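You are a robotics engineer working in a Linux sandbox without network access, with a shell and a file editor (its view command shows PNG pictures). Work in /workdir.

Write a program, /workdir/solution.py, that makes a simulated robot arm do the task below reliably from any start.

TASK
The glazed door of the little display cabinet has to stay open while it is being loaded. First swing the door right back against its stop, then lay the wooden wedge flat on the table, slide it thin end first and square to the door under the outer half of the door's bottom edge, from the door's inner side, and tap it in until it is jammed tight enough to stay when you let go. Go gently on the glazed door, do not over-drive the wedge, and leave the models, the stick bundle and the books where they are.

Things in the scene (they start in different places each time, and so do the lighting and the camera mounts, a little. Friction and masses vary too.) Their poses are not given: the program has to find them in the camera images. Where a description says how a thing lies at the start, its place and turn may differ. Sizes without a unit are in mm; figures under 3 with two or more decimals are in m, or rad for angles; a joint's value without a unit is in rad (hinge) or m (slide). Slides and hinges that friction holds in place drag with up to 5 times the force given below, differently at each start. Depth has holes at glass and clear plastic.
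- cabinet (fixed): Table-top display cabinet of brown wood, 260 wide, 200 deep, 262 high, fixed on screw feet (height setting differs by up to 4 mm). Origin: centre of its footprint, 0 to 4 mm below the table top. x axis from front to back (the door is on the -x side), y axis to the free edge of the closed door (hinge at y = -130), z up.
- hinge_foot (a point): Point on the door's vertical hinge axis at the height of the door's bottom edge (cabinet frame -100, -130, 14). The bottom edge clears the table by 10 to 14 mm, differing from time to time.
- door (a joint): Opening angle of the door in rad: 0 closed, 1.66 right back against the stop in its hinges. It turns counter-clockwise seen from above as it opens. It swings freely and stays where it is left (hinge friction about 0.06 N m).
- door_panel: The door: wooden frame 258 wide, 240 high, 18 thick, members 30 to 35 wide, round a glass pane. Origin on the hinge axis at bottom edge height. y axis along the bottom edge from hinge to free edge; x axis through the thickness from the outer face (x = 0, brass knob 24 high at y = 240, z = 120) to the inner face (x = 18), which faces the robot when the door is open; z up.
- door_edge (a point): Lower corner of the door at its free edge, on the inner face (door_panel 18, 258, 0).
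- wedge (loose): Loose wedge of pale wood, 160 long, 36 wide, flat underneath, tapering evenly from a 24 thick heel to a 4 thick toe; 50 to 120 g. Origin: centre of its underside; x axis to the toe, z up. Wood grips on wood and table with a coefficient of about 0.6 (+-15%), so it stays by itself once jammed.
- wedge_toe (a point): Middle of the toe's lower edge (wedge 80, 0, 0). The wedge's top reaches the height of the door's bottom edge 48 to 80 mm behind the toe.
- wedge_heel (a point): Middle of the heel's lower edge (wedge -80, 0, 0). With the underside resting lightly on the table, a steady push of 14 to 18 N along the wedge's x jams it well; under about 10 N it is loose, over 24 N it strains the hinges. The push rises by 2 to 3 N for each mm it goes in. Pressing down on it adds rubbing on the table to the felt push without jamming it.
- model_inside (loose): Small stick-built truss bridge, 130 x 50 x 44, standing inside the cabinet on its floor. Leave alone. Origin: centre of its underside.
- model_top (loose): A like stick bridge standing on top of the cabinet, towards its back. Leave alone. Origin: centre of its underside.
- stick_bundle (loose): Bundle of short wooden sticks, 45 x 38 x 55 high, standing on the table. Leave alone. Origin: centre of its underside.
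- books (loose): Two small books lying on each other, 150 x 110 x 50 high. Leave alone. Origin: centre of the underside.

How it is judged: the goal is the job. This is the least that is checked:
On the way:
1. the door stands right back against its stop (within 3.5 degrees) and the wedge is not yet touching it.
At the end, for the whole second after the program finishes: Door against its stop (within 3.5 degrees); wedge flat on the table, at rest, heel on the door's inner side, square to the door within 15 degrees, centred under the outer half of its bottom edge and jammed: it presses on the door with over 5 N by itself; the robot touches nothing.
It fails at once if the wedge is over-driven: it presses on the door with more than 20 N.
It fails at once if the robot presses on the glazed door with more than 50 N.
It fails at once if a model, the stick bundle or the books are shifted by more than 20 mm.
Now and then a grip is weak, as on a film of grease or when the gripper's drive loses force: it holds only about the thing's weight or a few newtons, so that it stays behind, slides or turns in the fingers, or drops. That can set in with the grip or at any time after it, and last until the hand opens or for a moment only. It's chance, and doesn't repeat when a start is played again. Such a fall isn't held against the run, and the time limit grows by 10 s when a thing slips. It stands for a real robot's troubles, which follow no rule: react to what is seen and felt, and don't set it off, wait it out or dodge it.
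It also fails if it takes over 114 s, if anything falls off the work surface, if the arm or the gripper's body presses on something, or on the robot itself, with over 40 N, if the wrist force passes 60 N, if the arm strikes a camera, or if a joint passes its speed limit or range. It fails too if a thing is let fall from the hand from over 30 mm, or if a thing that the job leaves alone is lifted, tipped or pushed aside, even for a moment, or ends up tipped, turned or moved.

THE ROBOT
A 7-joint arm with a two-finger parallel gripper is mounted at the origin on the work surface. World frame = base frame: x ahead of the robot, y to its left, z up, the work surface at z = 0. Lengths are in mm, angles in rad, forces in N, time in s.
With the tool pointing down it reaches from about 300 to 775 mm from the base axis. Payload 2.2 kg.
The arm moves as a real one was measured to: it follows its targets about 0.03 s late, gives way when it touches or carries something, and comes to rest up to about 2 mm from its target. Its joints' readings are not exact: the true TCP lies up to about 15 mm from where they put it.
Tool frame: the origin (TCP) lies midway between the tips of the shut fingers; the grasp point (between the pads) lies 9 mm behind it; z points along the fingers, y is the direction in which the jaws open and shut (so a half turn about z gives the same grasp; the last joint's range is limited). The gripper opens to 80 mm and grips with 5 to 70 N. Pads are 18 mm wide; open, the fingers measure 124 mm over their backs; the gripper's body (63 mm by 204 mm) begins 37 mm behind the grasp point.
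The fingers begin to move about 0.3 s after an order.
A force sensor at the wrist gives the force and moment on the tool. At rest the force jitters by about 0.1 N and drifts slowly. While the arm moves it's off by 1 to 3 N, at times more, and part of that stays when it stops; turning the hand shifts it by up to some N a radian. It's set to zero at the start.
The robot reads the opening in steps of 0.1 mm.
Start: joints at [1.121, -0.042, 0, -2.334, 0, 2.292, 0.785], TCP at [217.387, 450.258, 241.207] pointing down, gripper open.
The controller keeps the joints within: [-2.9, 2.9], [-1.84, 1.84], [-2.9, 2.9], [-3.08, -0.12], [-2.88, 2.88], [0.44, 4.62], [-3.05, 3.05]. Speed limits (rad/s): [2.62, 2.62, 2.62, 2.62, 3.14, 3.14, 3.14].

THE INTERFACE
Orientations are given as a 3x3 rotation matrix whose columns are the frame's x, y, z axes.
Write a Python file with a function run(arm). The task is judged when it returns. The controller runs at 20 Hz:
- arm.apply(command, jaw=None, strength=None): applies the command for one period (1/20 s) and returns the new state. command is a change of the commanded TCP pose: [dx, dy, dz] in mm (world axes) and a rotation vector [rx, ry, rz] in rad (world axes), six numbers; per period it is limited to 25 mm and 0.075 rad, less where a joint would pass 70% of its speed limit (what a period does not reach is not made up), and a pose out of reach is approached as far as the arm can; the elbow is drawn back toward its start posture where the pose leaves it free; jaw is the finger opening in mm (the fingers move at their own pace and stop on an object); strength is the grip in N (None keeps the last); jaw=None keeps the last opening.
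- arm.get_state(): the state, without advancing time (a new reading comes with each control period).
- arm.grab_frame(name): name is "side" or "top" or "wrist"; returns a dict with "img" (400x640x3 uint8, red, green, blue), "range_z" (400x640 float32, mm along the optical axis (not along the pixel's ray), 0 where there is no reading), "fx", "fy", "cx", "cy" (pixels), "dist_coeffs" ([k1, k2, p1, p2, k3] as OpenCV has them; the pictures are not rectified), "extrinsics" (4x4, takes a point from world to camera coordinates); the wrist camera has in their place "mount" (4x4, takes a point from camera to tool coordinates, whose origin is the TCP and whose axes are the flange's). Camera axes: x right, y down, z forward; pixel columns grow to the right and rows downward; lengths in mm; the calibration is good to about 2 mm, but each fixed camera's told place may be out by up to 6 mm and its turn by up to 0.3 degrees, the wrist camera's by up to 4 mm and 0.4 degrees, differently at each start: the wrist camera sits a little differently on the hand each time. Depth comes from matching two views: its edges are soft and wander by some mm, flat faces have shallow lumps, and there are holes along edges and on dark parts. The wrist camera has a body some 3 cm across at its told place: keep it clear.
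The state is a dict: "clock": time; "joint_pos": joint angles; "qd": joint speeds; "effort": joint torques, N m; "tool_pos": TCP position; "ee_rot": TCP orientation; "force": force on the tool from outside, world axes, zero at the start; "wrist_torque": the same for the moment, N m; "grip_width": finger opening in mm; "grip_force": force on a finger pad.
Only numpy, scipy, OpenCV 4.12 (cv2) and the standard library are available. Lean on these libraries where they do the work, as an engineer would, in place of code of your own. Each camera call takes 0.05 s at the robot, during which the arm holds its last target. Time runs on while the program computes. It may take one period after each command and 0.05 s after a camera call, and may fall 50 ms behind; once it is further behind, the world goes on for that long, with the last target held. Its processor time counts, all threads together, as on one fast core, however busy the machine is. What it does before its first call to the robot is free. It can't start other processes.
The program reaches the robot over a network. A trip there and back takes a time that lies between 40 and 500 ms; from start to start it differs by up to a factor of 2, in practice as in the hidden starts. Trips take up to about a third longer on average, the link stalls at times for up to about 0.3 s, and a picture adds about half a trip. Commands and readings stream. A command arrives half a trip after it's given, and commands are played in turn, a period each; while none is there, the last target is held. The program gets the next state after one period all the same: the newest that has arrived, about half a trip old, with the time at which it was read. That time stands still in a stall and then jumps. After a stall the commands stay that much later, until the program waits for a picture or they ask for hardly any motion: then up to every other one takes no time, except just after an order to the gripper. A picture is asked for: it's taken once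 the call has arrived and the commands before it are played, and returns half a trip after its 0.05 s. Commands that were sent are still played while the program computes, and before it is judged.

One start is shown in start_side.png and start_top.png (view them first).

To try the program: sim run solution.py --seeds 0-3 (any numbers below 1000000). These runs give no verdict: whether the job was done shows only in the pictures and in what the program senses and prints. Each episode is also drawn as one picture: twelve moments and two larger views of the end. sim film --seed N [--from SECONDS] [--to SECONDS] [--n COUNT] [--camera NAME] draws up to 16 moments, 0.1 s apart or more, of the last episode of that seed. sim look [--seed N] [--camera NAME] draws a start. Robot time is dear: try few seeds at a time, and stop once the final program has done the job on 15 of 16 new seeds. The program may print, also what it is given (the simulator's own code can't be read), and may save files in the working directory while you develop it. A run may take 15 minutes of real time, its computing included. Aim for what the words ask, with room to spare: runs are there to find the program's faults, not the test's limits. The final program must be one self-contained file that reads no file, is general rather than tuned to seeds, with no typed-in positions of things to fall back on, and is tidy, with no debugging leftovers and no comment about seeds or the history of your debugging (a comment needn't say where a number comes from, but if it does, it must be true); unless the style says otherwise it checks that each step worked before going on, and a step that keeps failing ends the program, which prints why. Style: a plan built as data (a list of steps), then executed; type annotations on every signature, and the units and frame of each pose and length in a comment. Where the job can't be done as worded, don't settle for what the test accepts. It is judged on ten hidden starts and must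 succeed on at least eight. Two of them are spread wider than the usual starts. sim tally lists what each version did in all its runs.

View /workdir/start_side.png

View /workdir/start_top.png

```bash
cd /workdir; ls -la; sim --help; sim run --help; sim look --help; sim film --help; nproc; python3 -V
```

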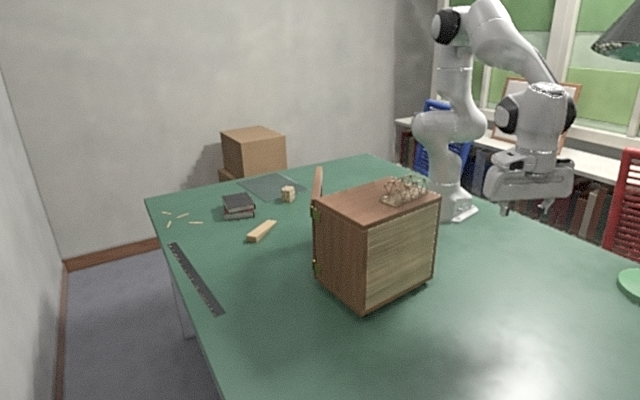

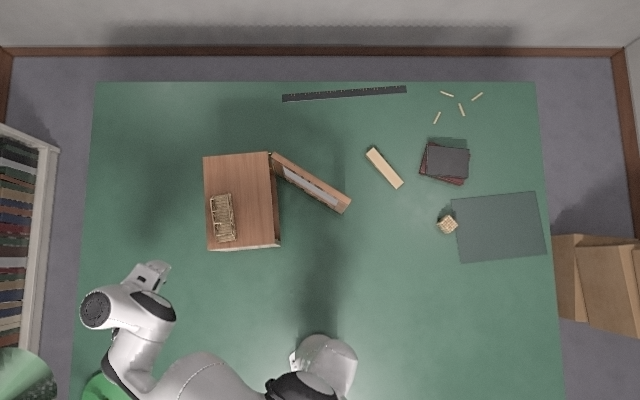

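```text
total 676
drwxr-xr-x  3 agent agent   4096 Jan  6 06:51 .
drwxr-xr-x 23 root  root    4096 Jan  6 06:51 ..
drwxr-xr-x  2 agent agent   4096 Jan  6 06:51 pics
-rw-r--r--  1 agent agent 361545 Jan  1  1970 start_side.png
-rw-r--r--  1 agent agent 313558 Jan  1  1970 start_top.png
usage: sim [-h] {run,look,film,tally} ...

positional arguments:
  {run,look,film,tally}

options:
  -h, --help            show this help message and exit
usage: sim run [-h] [--seeds SEEDS] [--film] program

positional arguments:
  program

options:
  -h, --help     show this help message and exit
  --seeds SEEDS
  --film
usage: sim look [-h] [--seed SEED] [--camera CAMERA]

options:
  -h, --help       show this help message and exit
  --seed SEED
  --camera CAMERA
usage: sim film [-h] [--seed SEED] [--from START] [--to STOP] [--n N]
                [--camera CAMERA]

options:
  -h, --help       show this help message and exit
  --seed SEED
  --from START
  --to STOP
  --n N
  --camera CAMERA
4
Python 3.13.15
```

```bash
cd /workdir; for s in 0 1 2 3 4 5 6 7 8 9 10 11; do sim look --seed $s --camera top; done; sim look --seed 0 --camera wrist; ls pics; python3 -c "import cv2,scipy,numpy;print(cv2.__version__,scipy.__version__,numpy.__version__); import matplotlib"
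```

```text
picture: /workdir/pics/look_1.png
picture: /workdir/pics/look_2.png
picture: /workdir/pics/look_3.png
picture: /workdir/pics/look_4.png
picture: /workdir/pics/look_5.png
picture: /workdir/pics/look_6.png
picture: /workdir/pics/look_7.png
picture: /workdir/pics/look_8.png
picture: /workdir/pics/look_9.png
picture: /workdir/pics/look_10.png
picture: /workdir/pics/look_11.png
picture: /workdir/pics/look_12.png
picture: /workdir/pics/look_13.png
look_1.png
look_10.png
look_11.png
look_12.png
look_13.png
look_2.png
look_3.png
look_4.png
look_5.png
look_6.png
look_7.png
look_8.png
look_9.png
4.12.0 1.16.1 2.3.5
Traceback (most recent call last):
  File "<string>", line 1, in <module>
    import cv2,scipy,numpy;print(cv2.__version__,scipy.__version__,numpy.__version__); import matplotlib
                                                                                       ^^^^^^^^^^^^^^^^^
ModuleNotFoundError: No module named 'matplotlib'
```

```bash
cd /workdir; python3 -c "
import cv2,numpy as np
I=[cv2.imread(f'pics/look_{i}.png') for i in range(1,13)]
print(I[0].shape)
I=[cv2.resize(i,(640,400)) for i in I]
cv2.imwrite('m.png',np.vstack([np.hstack(I[k*3:k*3+3]) for k in range(4)]))"
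```

View /workdir/m.png

View /workdir/pics/look_13.png

```text
(400, 640, 3)
```

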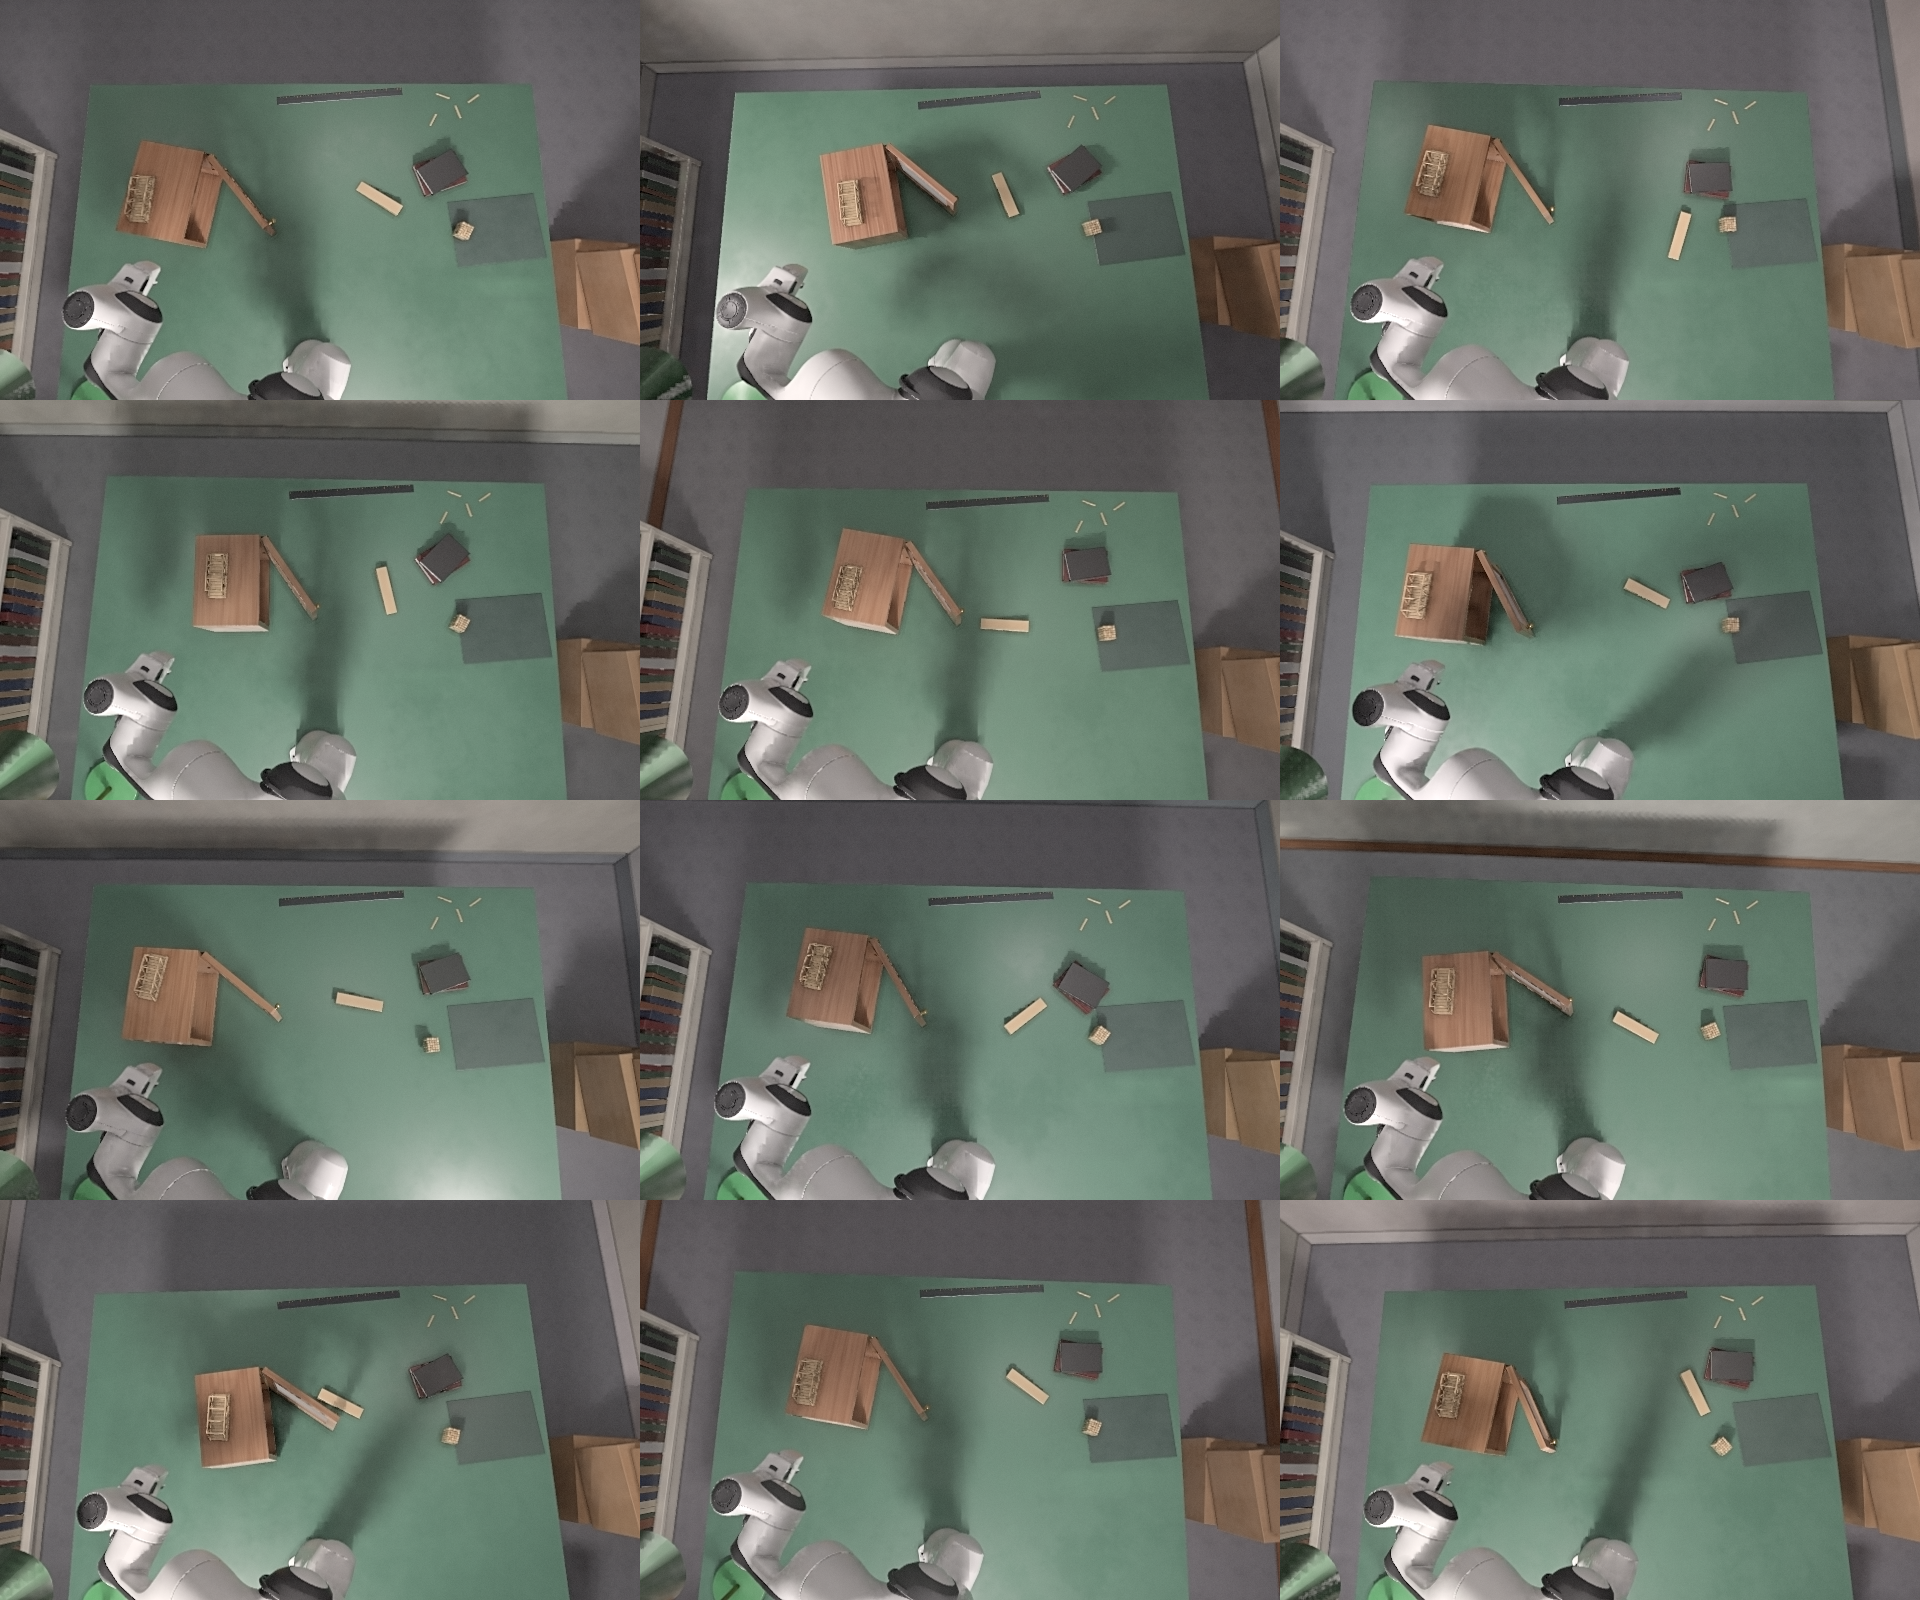

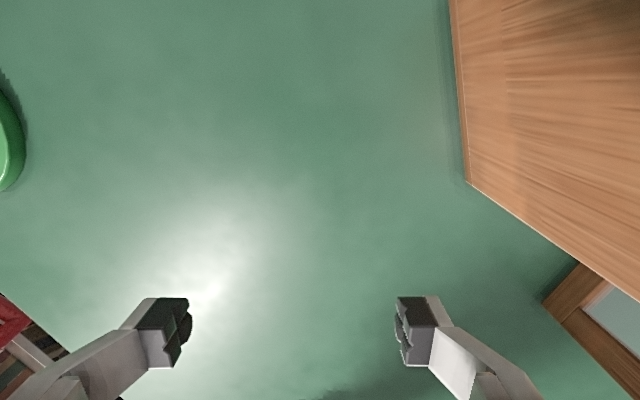

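```bash
cd /workdir; mkdir -p data; cat > probe.py <<'E'
import pickle, numpy as np, os, time
def run(arm):
    s=arm.get_state()
    fr={n:arm.grab_frame(n) for n in ("top","side","wrist")}
    s2=arm.get_state()
    k=len(os.listdir('/workdir/data'))
    import hashlib
    h=hashlib.md5(fr['top']['extrinsics'].tobytes() if hasattr(fr['top']['extrinsics'],'tobytes') else b'').hexdigest()[:6]
    pickle.dump((s,fr),open(f'/workdir/data/start_{h}.pkl','wb'))
    print(h,s2['clock'])
    if k==0:
        print(s)
        for n,f in fr.items(): print(n,{a:b for a,b in f.items() if a not in('img','range_z')})
E
sim run probe.py --seeds 0-0; sim run probe.py --seeds 1-11; ls data
```

```text
seed 0: ran (2.28 s)
  peaks (forces smoothed over 0.04 s; joint_speed as a share of its limit): {'wrist_N': 0.04, 'joint_speed': 0.0}
  printed:
    279995 0.8917
    {'clock': 0.0, 'joint_pos': array([ 1.12089695e+00, -4.27581674e-02,  1.05189173e-04, -2.33610210e+00,
           -7.50830698e-06,  2.29226584e+00,  7.85405220e-01]), 'qd': array([-7.39258493e-04, -5.30475320e-04, -6.71471899e-04,  6.87128904e-05,
            6.10015959e-04,  1.46498918e-03, -2.16250849e-05]), 'effort': array([-6.22845940e-03, -2.69183106e+01, -3.08939583e-02,  2.12758214e+01,
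            4.68634830e-01,  2.46665232e+00, -7.27927762e-02]), 'tool_pos': array([217.0804719 , 449.62408003, 240.88972195]), 'ee_rot': array([[ 4.34782973e-01,  9.00535149e-01, -4.59607779e-04],
           [ 9.00534621e-01, -4.34783216e-01, -9.75268309e-04],
           [-1.07809314e-03,  1.01373376e-05, -9.99999419e-01]]), 'force': array([0., 0., 0.]), 'wrist_torque': array([-0.00282201, -0.00182538, -0.00424475]), 'grip_force': 0.0, 'grip_width': 80.52000000000001}
    top {'fx': 384.09331965240506, 'fy': 384.09331965240506, 'cx': 312.45063563762886, 'cy': 195.37695253124585, 'dist_coeffs': array([-0.0118466,  0.       ,  0.       ,  0.       ,  0.       ]), 'extrinsics': array([[-7.29711369e-03, -9.99971882e-01,  1.72826096e-03,
             1.99658256e+00],
           [-9.83452663e-01,  6.86368278e-03, -1.81035216e-01,
             5.33402675e+02],
           [ 1.81018264e-01, -3.02069740e-03, -9.83475096e-01,
             1.21128823e+03],
           [ 0.00000000e+00,  0.00000000e+00,  0.00000000e+00,
             1.00000000e+00]])}
    side {'fx': 384.8642862937806, 'fy': 384.8642862937806, 'cx': 322.2960809226373, 'cy': 200.86310494349667, 'dist_coeffs': array([-0.05389561,  0.        ,  0.        ,  0.        ,  0.        ]), 'extrinsics': array([[-8.75800753e-01,  4.82291725e-01,  1.91763938e-02,
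             4.48276711e+02],
           [ 1.71949954e-01,  3.48876660e-01, -9.21259078e-01,
             6.29410452e+01],
           [-4.51005826e-01, -8.03542014e-01, -3.88476481e-01,
             1.43869686e+03],
           [ 0.00000000e+00,  0.00000000e+00,  0.00000000e+00,
             1.00000000e+00]])}
    wrist {'fx': 290.2987533559174, 'fy': 290.2987533559174, 'cx': 323.83382646153404, 'cy': 199.70432493305682, 'dist_coeffs': array([0.01515707, 0.        , 0.        , 0.        , 0.        ]), 'mount': array([[ 4.83435962e-04, -9.31114835e-01, -3.64725828e-01,
             7.91474075e+01],
           [ 9.99998851e-01,  9.74141389e-04, -1.16142609e-03,
             1.33489236e+01],
           [ 1.43671559e-03, -3.64724848e-01,  9.31114236e-01,
            -9.34737765e+01],
           [ 0.00000000e+00,  0.00000000e+00,  0.00000000e+00,
             1.00000000e+00]])}
1 run
seed 1: ran (2.06 s)
  peaks (forces smoothed over 0.04 s; joint_speed as a share of its limit): {'wrist_N': 0.04, 'joint_speed': 0.0}
  printed:
    fae984 0.6917
seed 2: ran (2.41 s)
  peaks (forces smoothed over 0.04 s; joint_speed as a share of its limit): {'wrist_N': 0.04, 'joint_speed': 0.0}
  printed:
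    4752da 1.0
seed 3: ran (2.08 s)
  peaks (forces smoothed over 0.04 s; joint_speed as a share of its limit): {'wrist_N': 0.04, 'joint_speed': 0.0}
  printed:
    a794e3 0.7083
seed 4: ran (2.45 s)
  peaks (forces smoothed over 0.04 s; joint_speed as a share of its limit): {'wrist_N': 0.04, 'joint_speed': 0.0}
  printed:
    394e50 1.0417
seed 5: ran (2.16 s)
  peaks (forces smoothed over 0.04 s; joint_speed as a share of its limit): {'wrist_N': 0.04, 'joint_speed': 0.0}
  printed:
    85511f 0.775
seed 6: ran (2.28 s)
  peaks (forces smoothed over 0.04 s; joint_speed as a share of its limit): {'wrist_N': 0.04, 'joint_speed': 0.0}
  printed:
    a14b26 0.8917
seed 7: ran (2.43 s)
  peaks (forces smoothed over 0.04 s; joint_speed as a share of its limit): {'wrist_N': 0.04, 'joint_speed': 0.0}
  printed:
    43523b 1.025
seed 8: ran (2.12 s)
  peaks (forces smoothed over 0.04 s; joint_speed as a share of its limit): {'wrist_N': 0.04, 'joint_speed': 0.0}
  printed:
    ffed55 0.75
seed 9: ran (2.34 s)
  peaks (forces smoothed over 0.04 s; joint_speed as a share of its limit): {'wrist_N': 0.04, 'joint_speed': 0.0}
  printed:
    472b36 0.9417
seed 10: ran (2.53 s)
  peaks (forces smoothed over 0.04 s; joint_speed as a share of its limit): {'wrist_N': 0.04, 'joint_speed': 0.0}
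  printed:
    6e2ba7 1.1
seed 11: ran (2.14 s)
  peaks (forces smoothed over 0.04 s; joint_speed as a share of its limit): {'wrist_N': 0.04, 'joint_speed': 0.0}
  printed:
    e49b77 0.7583
11 run
start_279995.pkl
start_394e50.pkl
start_43523b.pkl
start_472b36.pkl
start_4752da.pkl
start_6e2ba7.pkl
start_85511f.pkl
start_a14b26.pkl
start_a794e3.pkl
start_e49b77.pkl
start_fae984.pkl
start_ffed55.pkl
```

```bash
cd /workdir; i=0; for h in 279995 fae984 4752da a794e3 394e50 85511f a14b26 43523b ffed55 472b36 6e2ba7 e49b77; do mv data/start_$h.pkl data/s$i.pkl; i=$((i+1)); done
cat > viz.py <<'E'
import pickle,cv2,numpy as np
def cloud(f,T=None):
    K=np.array([[f['fx'],0,f['cx']],[0,f['fy'],f['cy']],[0,0,1]])
    u,v=np.meshgrid(np.arange(640.),np.arange(400.))
    n=cv2.undistortPoints(np.stack([u,v],-1).reshape(-1,1,2),K,np.array(f['dist_coeffs'])).reshape(400,640,2)
    z=f['range_z']; P=np.dstack([n[...,0]*z,n[...,1]*z,z])
    if T is None: T=np.linalg.inv(f['extrinsics'])
    return P@T[:3,:3].T+T[:3,3], z>0
if __name__=='__main__':
  rows=[]
  for s in (0,2,9):
    st,fr=pickle.load(open(f'data/s{s}.pkl','rb'))
    f=fr['top'];P,ok=cloud(f)
    print(np.linalg.inv(f['extrinsics'])[:3,3],np.linalg.inv(fr['side']['extrinsics'])[:3,3])
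    a=cv2.applyColorMap(np.clip(P[...,2]/320*255,0,255).astype(np.uint8),cv2.COLORMAP_TURBO);a[~ok]=0
    b=cv2.applyColorMap(np.clip((P[...,2]+15)/50*255,0,255).astype(np.uint8),cv2.COLORMAP_TURBO);b[~ok]=0
    rows.append(np.hstack([cv2.resize(x[90:300,100:520],None,fx=1.6,fy=1.6,interpolation=0) for x in (f['img'][...,::-1],a,b)]))
  cv2.imwrite('m.png',np.vstack(rows))
E
python3 viz.py
```

View /workdir/m.png

```text
[ 305.3255589     1.99435486 1287.83302415] [1030.63903497  917.89456007  608.28857107]
[ 298.19743703   28.72273642 1316.42383769] [1026.90136711  935.63707809  645.98330555]
[ 298.18546548   11.87129411 1313.58440529] [1043.75243451  934.42549086  630.95855019]
```

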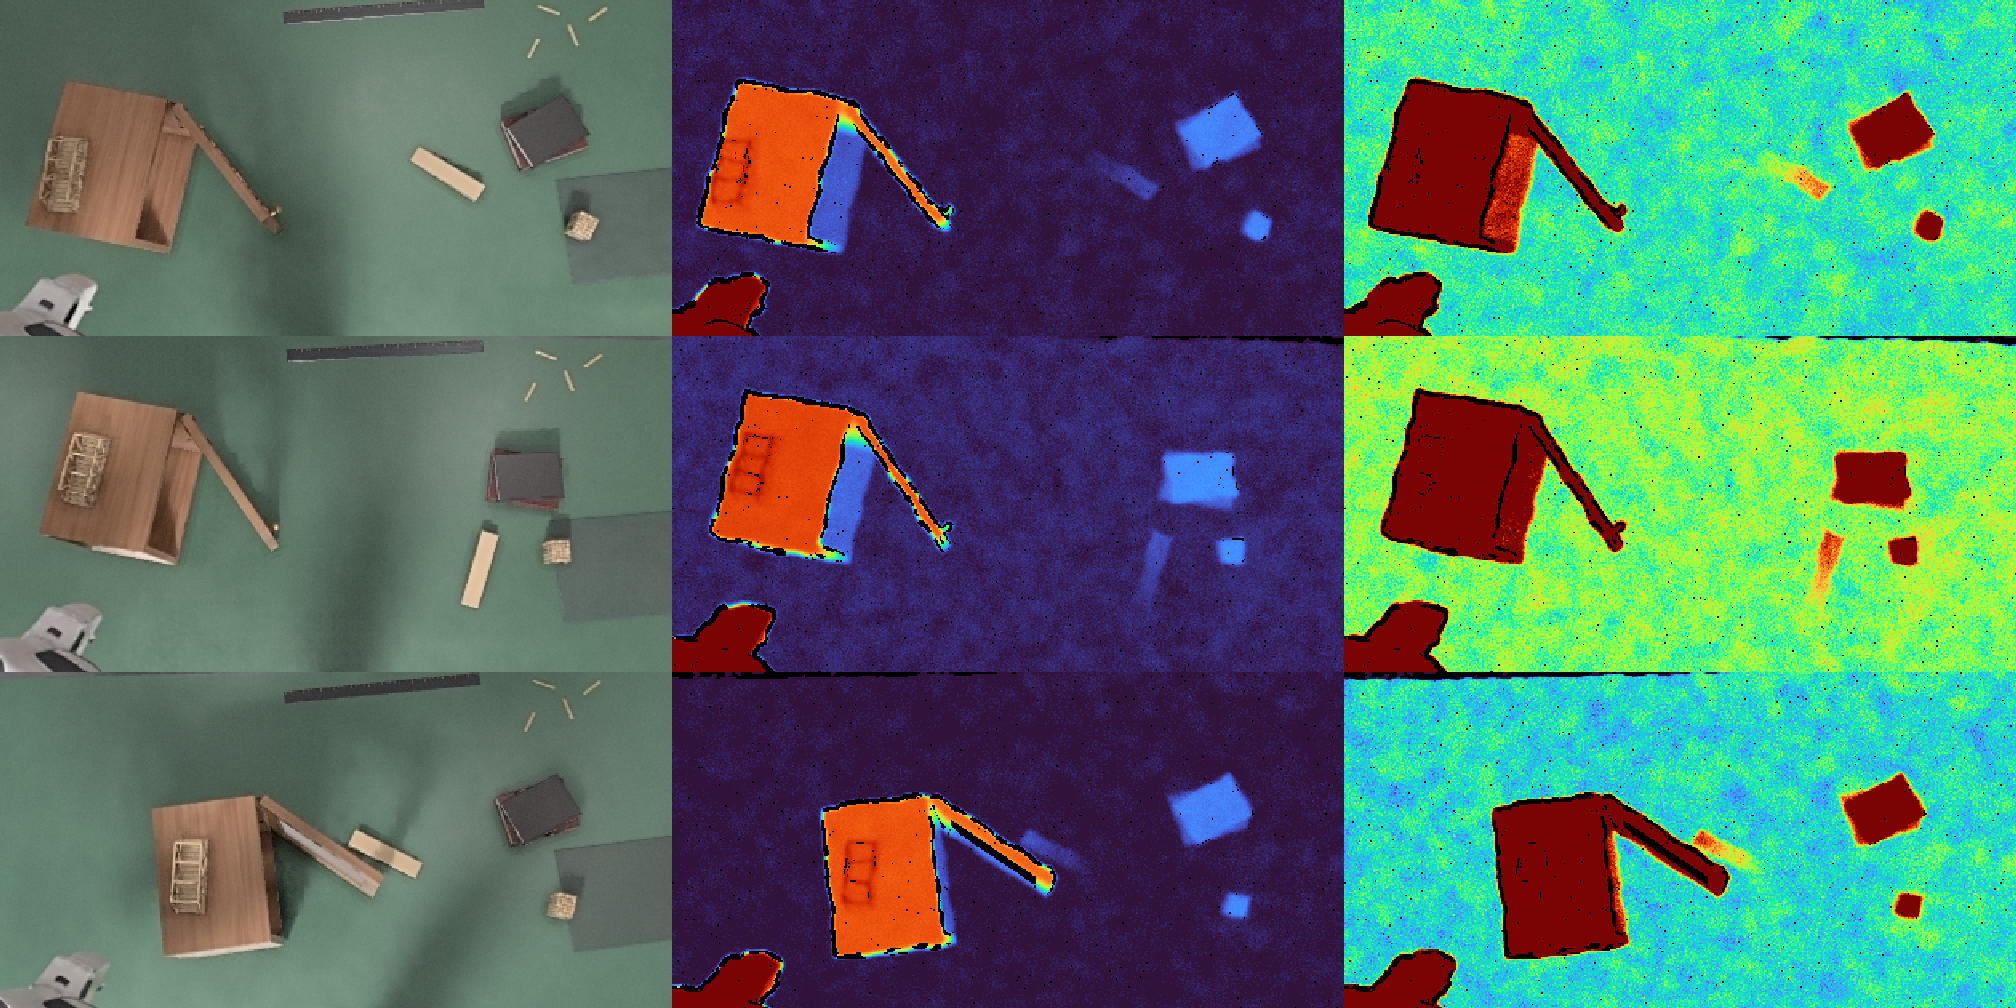

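```bash
cd /workdir; cat > v2.py <<'E'
from viz import *
rows=[]
for s in range(12):
    st,fr=pickle.load(open(f'data/s{s}.pkl','rb'))
    f=fr['top'];P,ok=cloud(f)
    m=ok&(P[...,0]>200)&(P[...,0]<800)&(abs(P[...,1])<550)&(abs(P[...,2])<25)
    Q=P[m];A=np.c_[Q[:,:2]-[500,0],np.ones(len(Q))]
    for k in range(3):
        c=np.linalg.lstsq(A,Q[:,2],rcond=None)[0];g=abs(A@c-Q[:,2])<6;A=A[g];Q=Q[g]
    h=P[...,2]-((P[...,:2]-[500,0])@c[:2]+c[2])
    top=ok&(h>240)&(h<280)&(P[...,0]>330)
    print(s,c.round(4),np.median(h[top]), f['range_z'][200,320])
    im=np.zeros((500,500,3),np.uint8)
    mm=ok&(h>10)&(P[...,0]>0)
    o=np.argsort(h[mm]);Q=P[mm][o];hh=h[mm][o]
    col=cv2.applyColorMap(np.clip((hh-200)/100*255,0,255).astype(np.uint8)[:,None],cv2.COLORMAP_TURBO)[:,0]
    for q,cc in zip(Q,col):
        cv2.circle(im,(int(250-q[1]/2),int(500-q[0]/2)),1,cc.tolist(),-1)
    for k in range(0,500,50): im[k,:]|=50; im[:,k]|=50
    rows.append(im)
cv2.imwrite('m.png',np.vstack([np.hstack(rows[k*4:k*4+4]) for k in range(3)]))
E
python3 v2.py
```

View /workdir/m.png

```text
0 [-4.0000e-04  7.0000e-04  2.5254e+00] 258.29598122985675 1305.1865
1 [-1.1000e-03  3.9000e-03 -7.5291e+00] 259.3396667102175 1334.7617
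2 [ 2.8000e-03 -7.0000e-04  7.9621e+00] 261.0891342829688 1326.7546
3 [ 2.000e-04 -3.500e-03  1.538e+00] 261.45419776556736 1331.6073
4 [ 8.0000e-04  1.7000e-03 -9.2987e+00] 262.1577143720851 1336.0321
5 [-0.0017  0.0006  0.2752] 258.9638610114348 1320.6676
6 [ 1.7000e-03 -2.7000e-03  4.5037e+00] 258.87722668281674 1313.6655
7 [ 0.0044 -0.0004 -0.0151] 260.87063695001314 1308.0382
8 [-0.0000e+00 -2.0000e-03  8.0977e+00] 258.50087914884693 1318.4935
9 [ 2.000e-04 -6.000e-04  8.523e-01] 260.02097645170016 1299.0045
10 [-5.000e-04  3.700e-03 -4.006e+00] 261.25346008404154 1329.9827
11 [-3.3000e-03 -1.0000e-03 -3.4665e+00] 260.8038790746346 1339.7794
```

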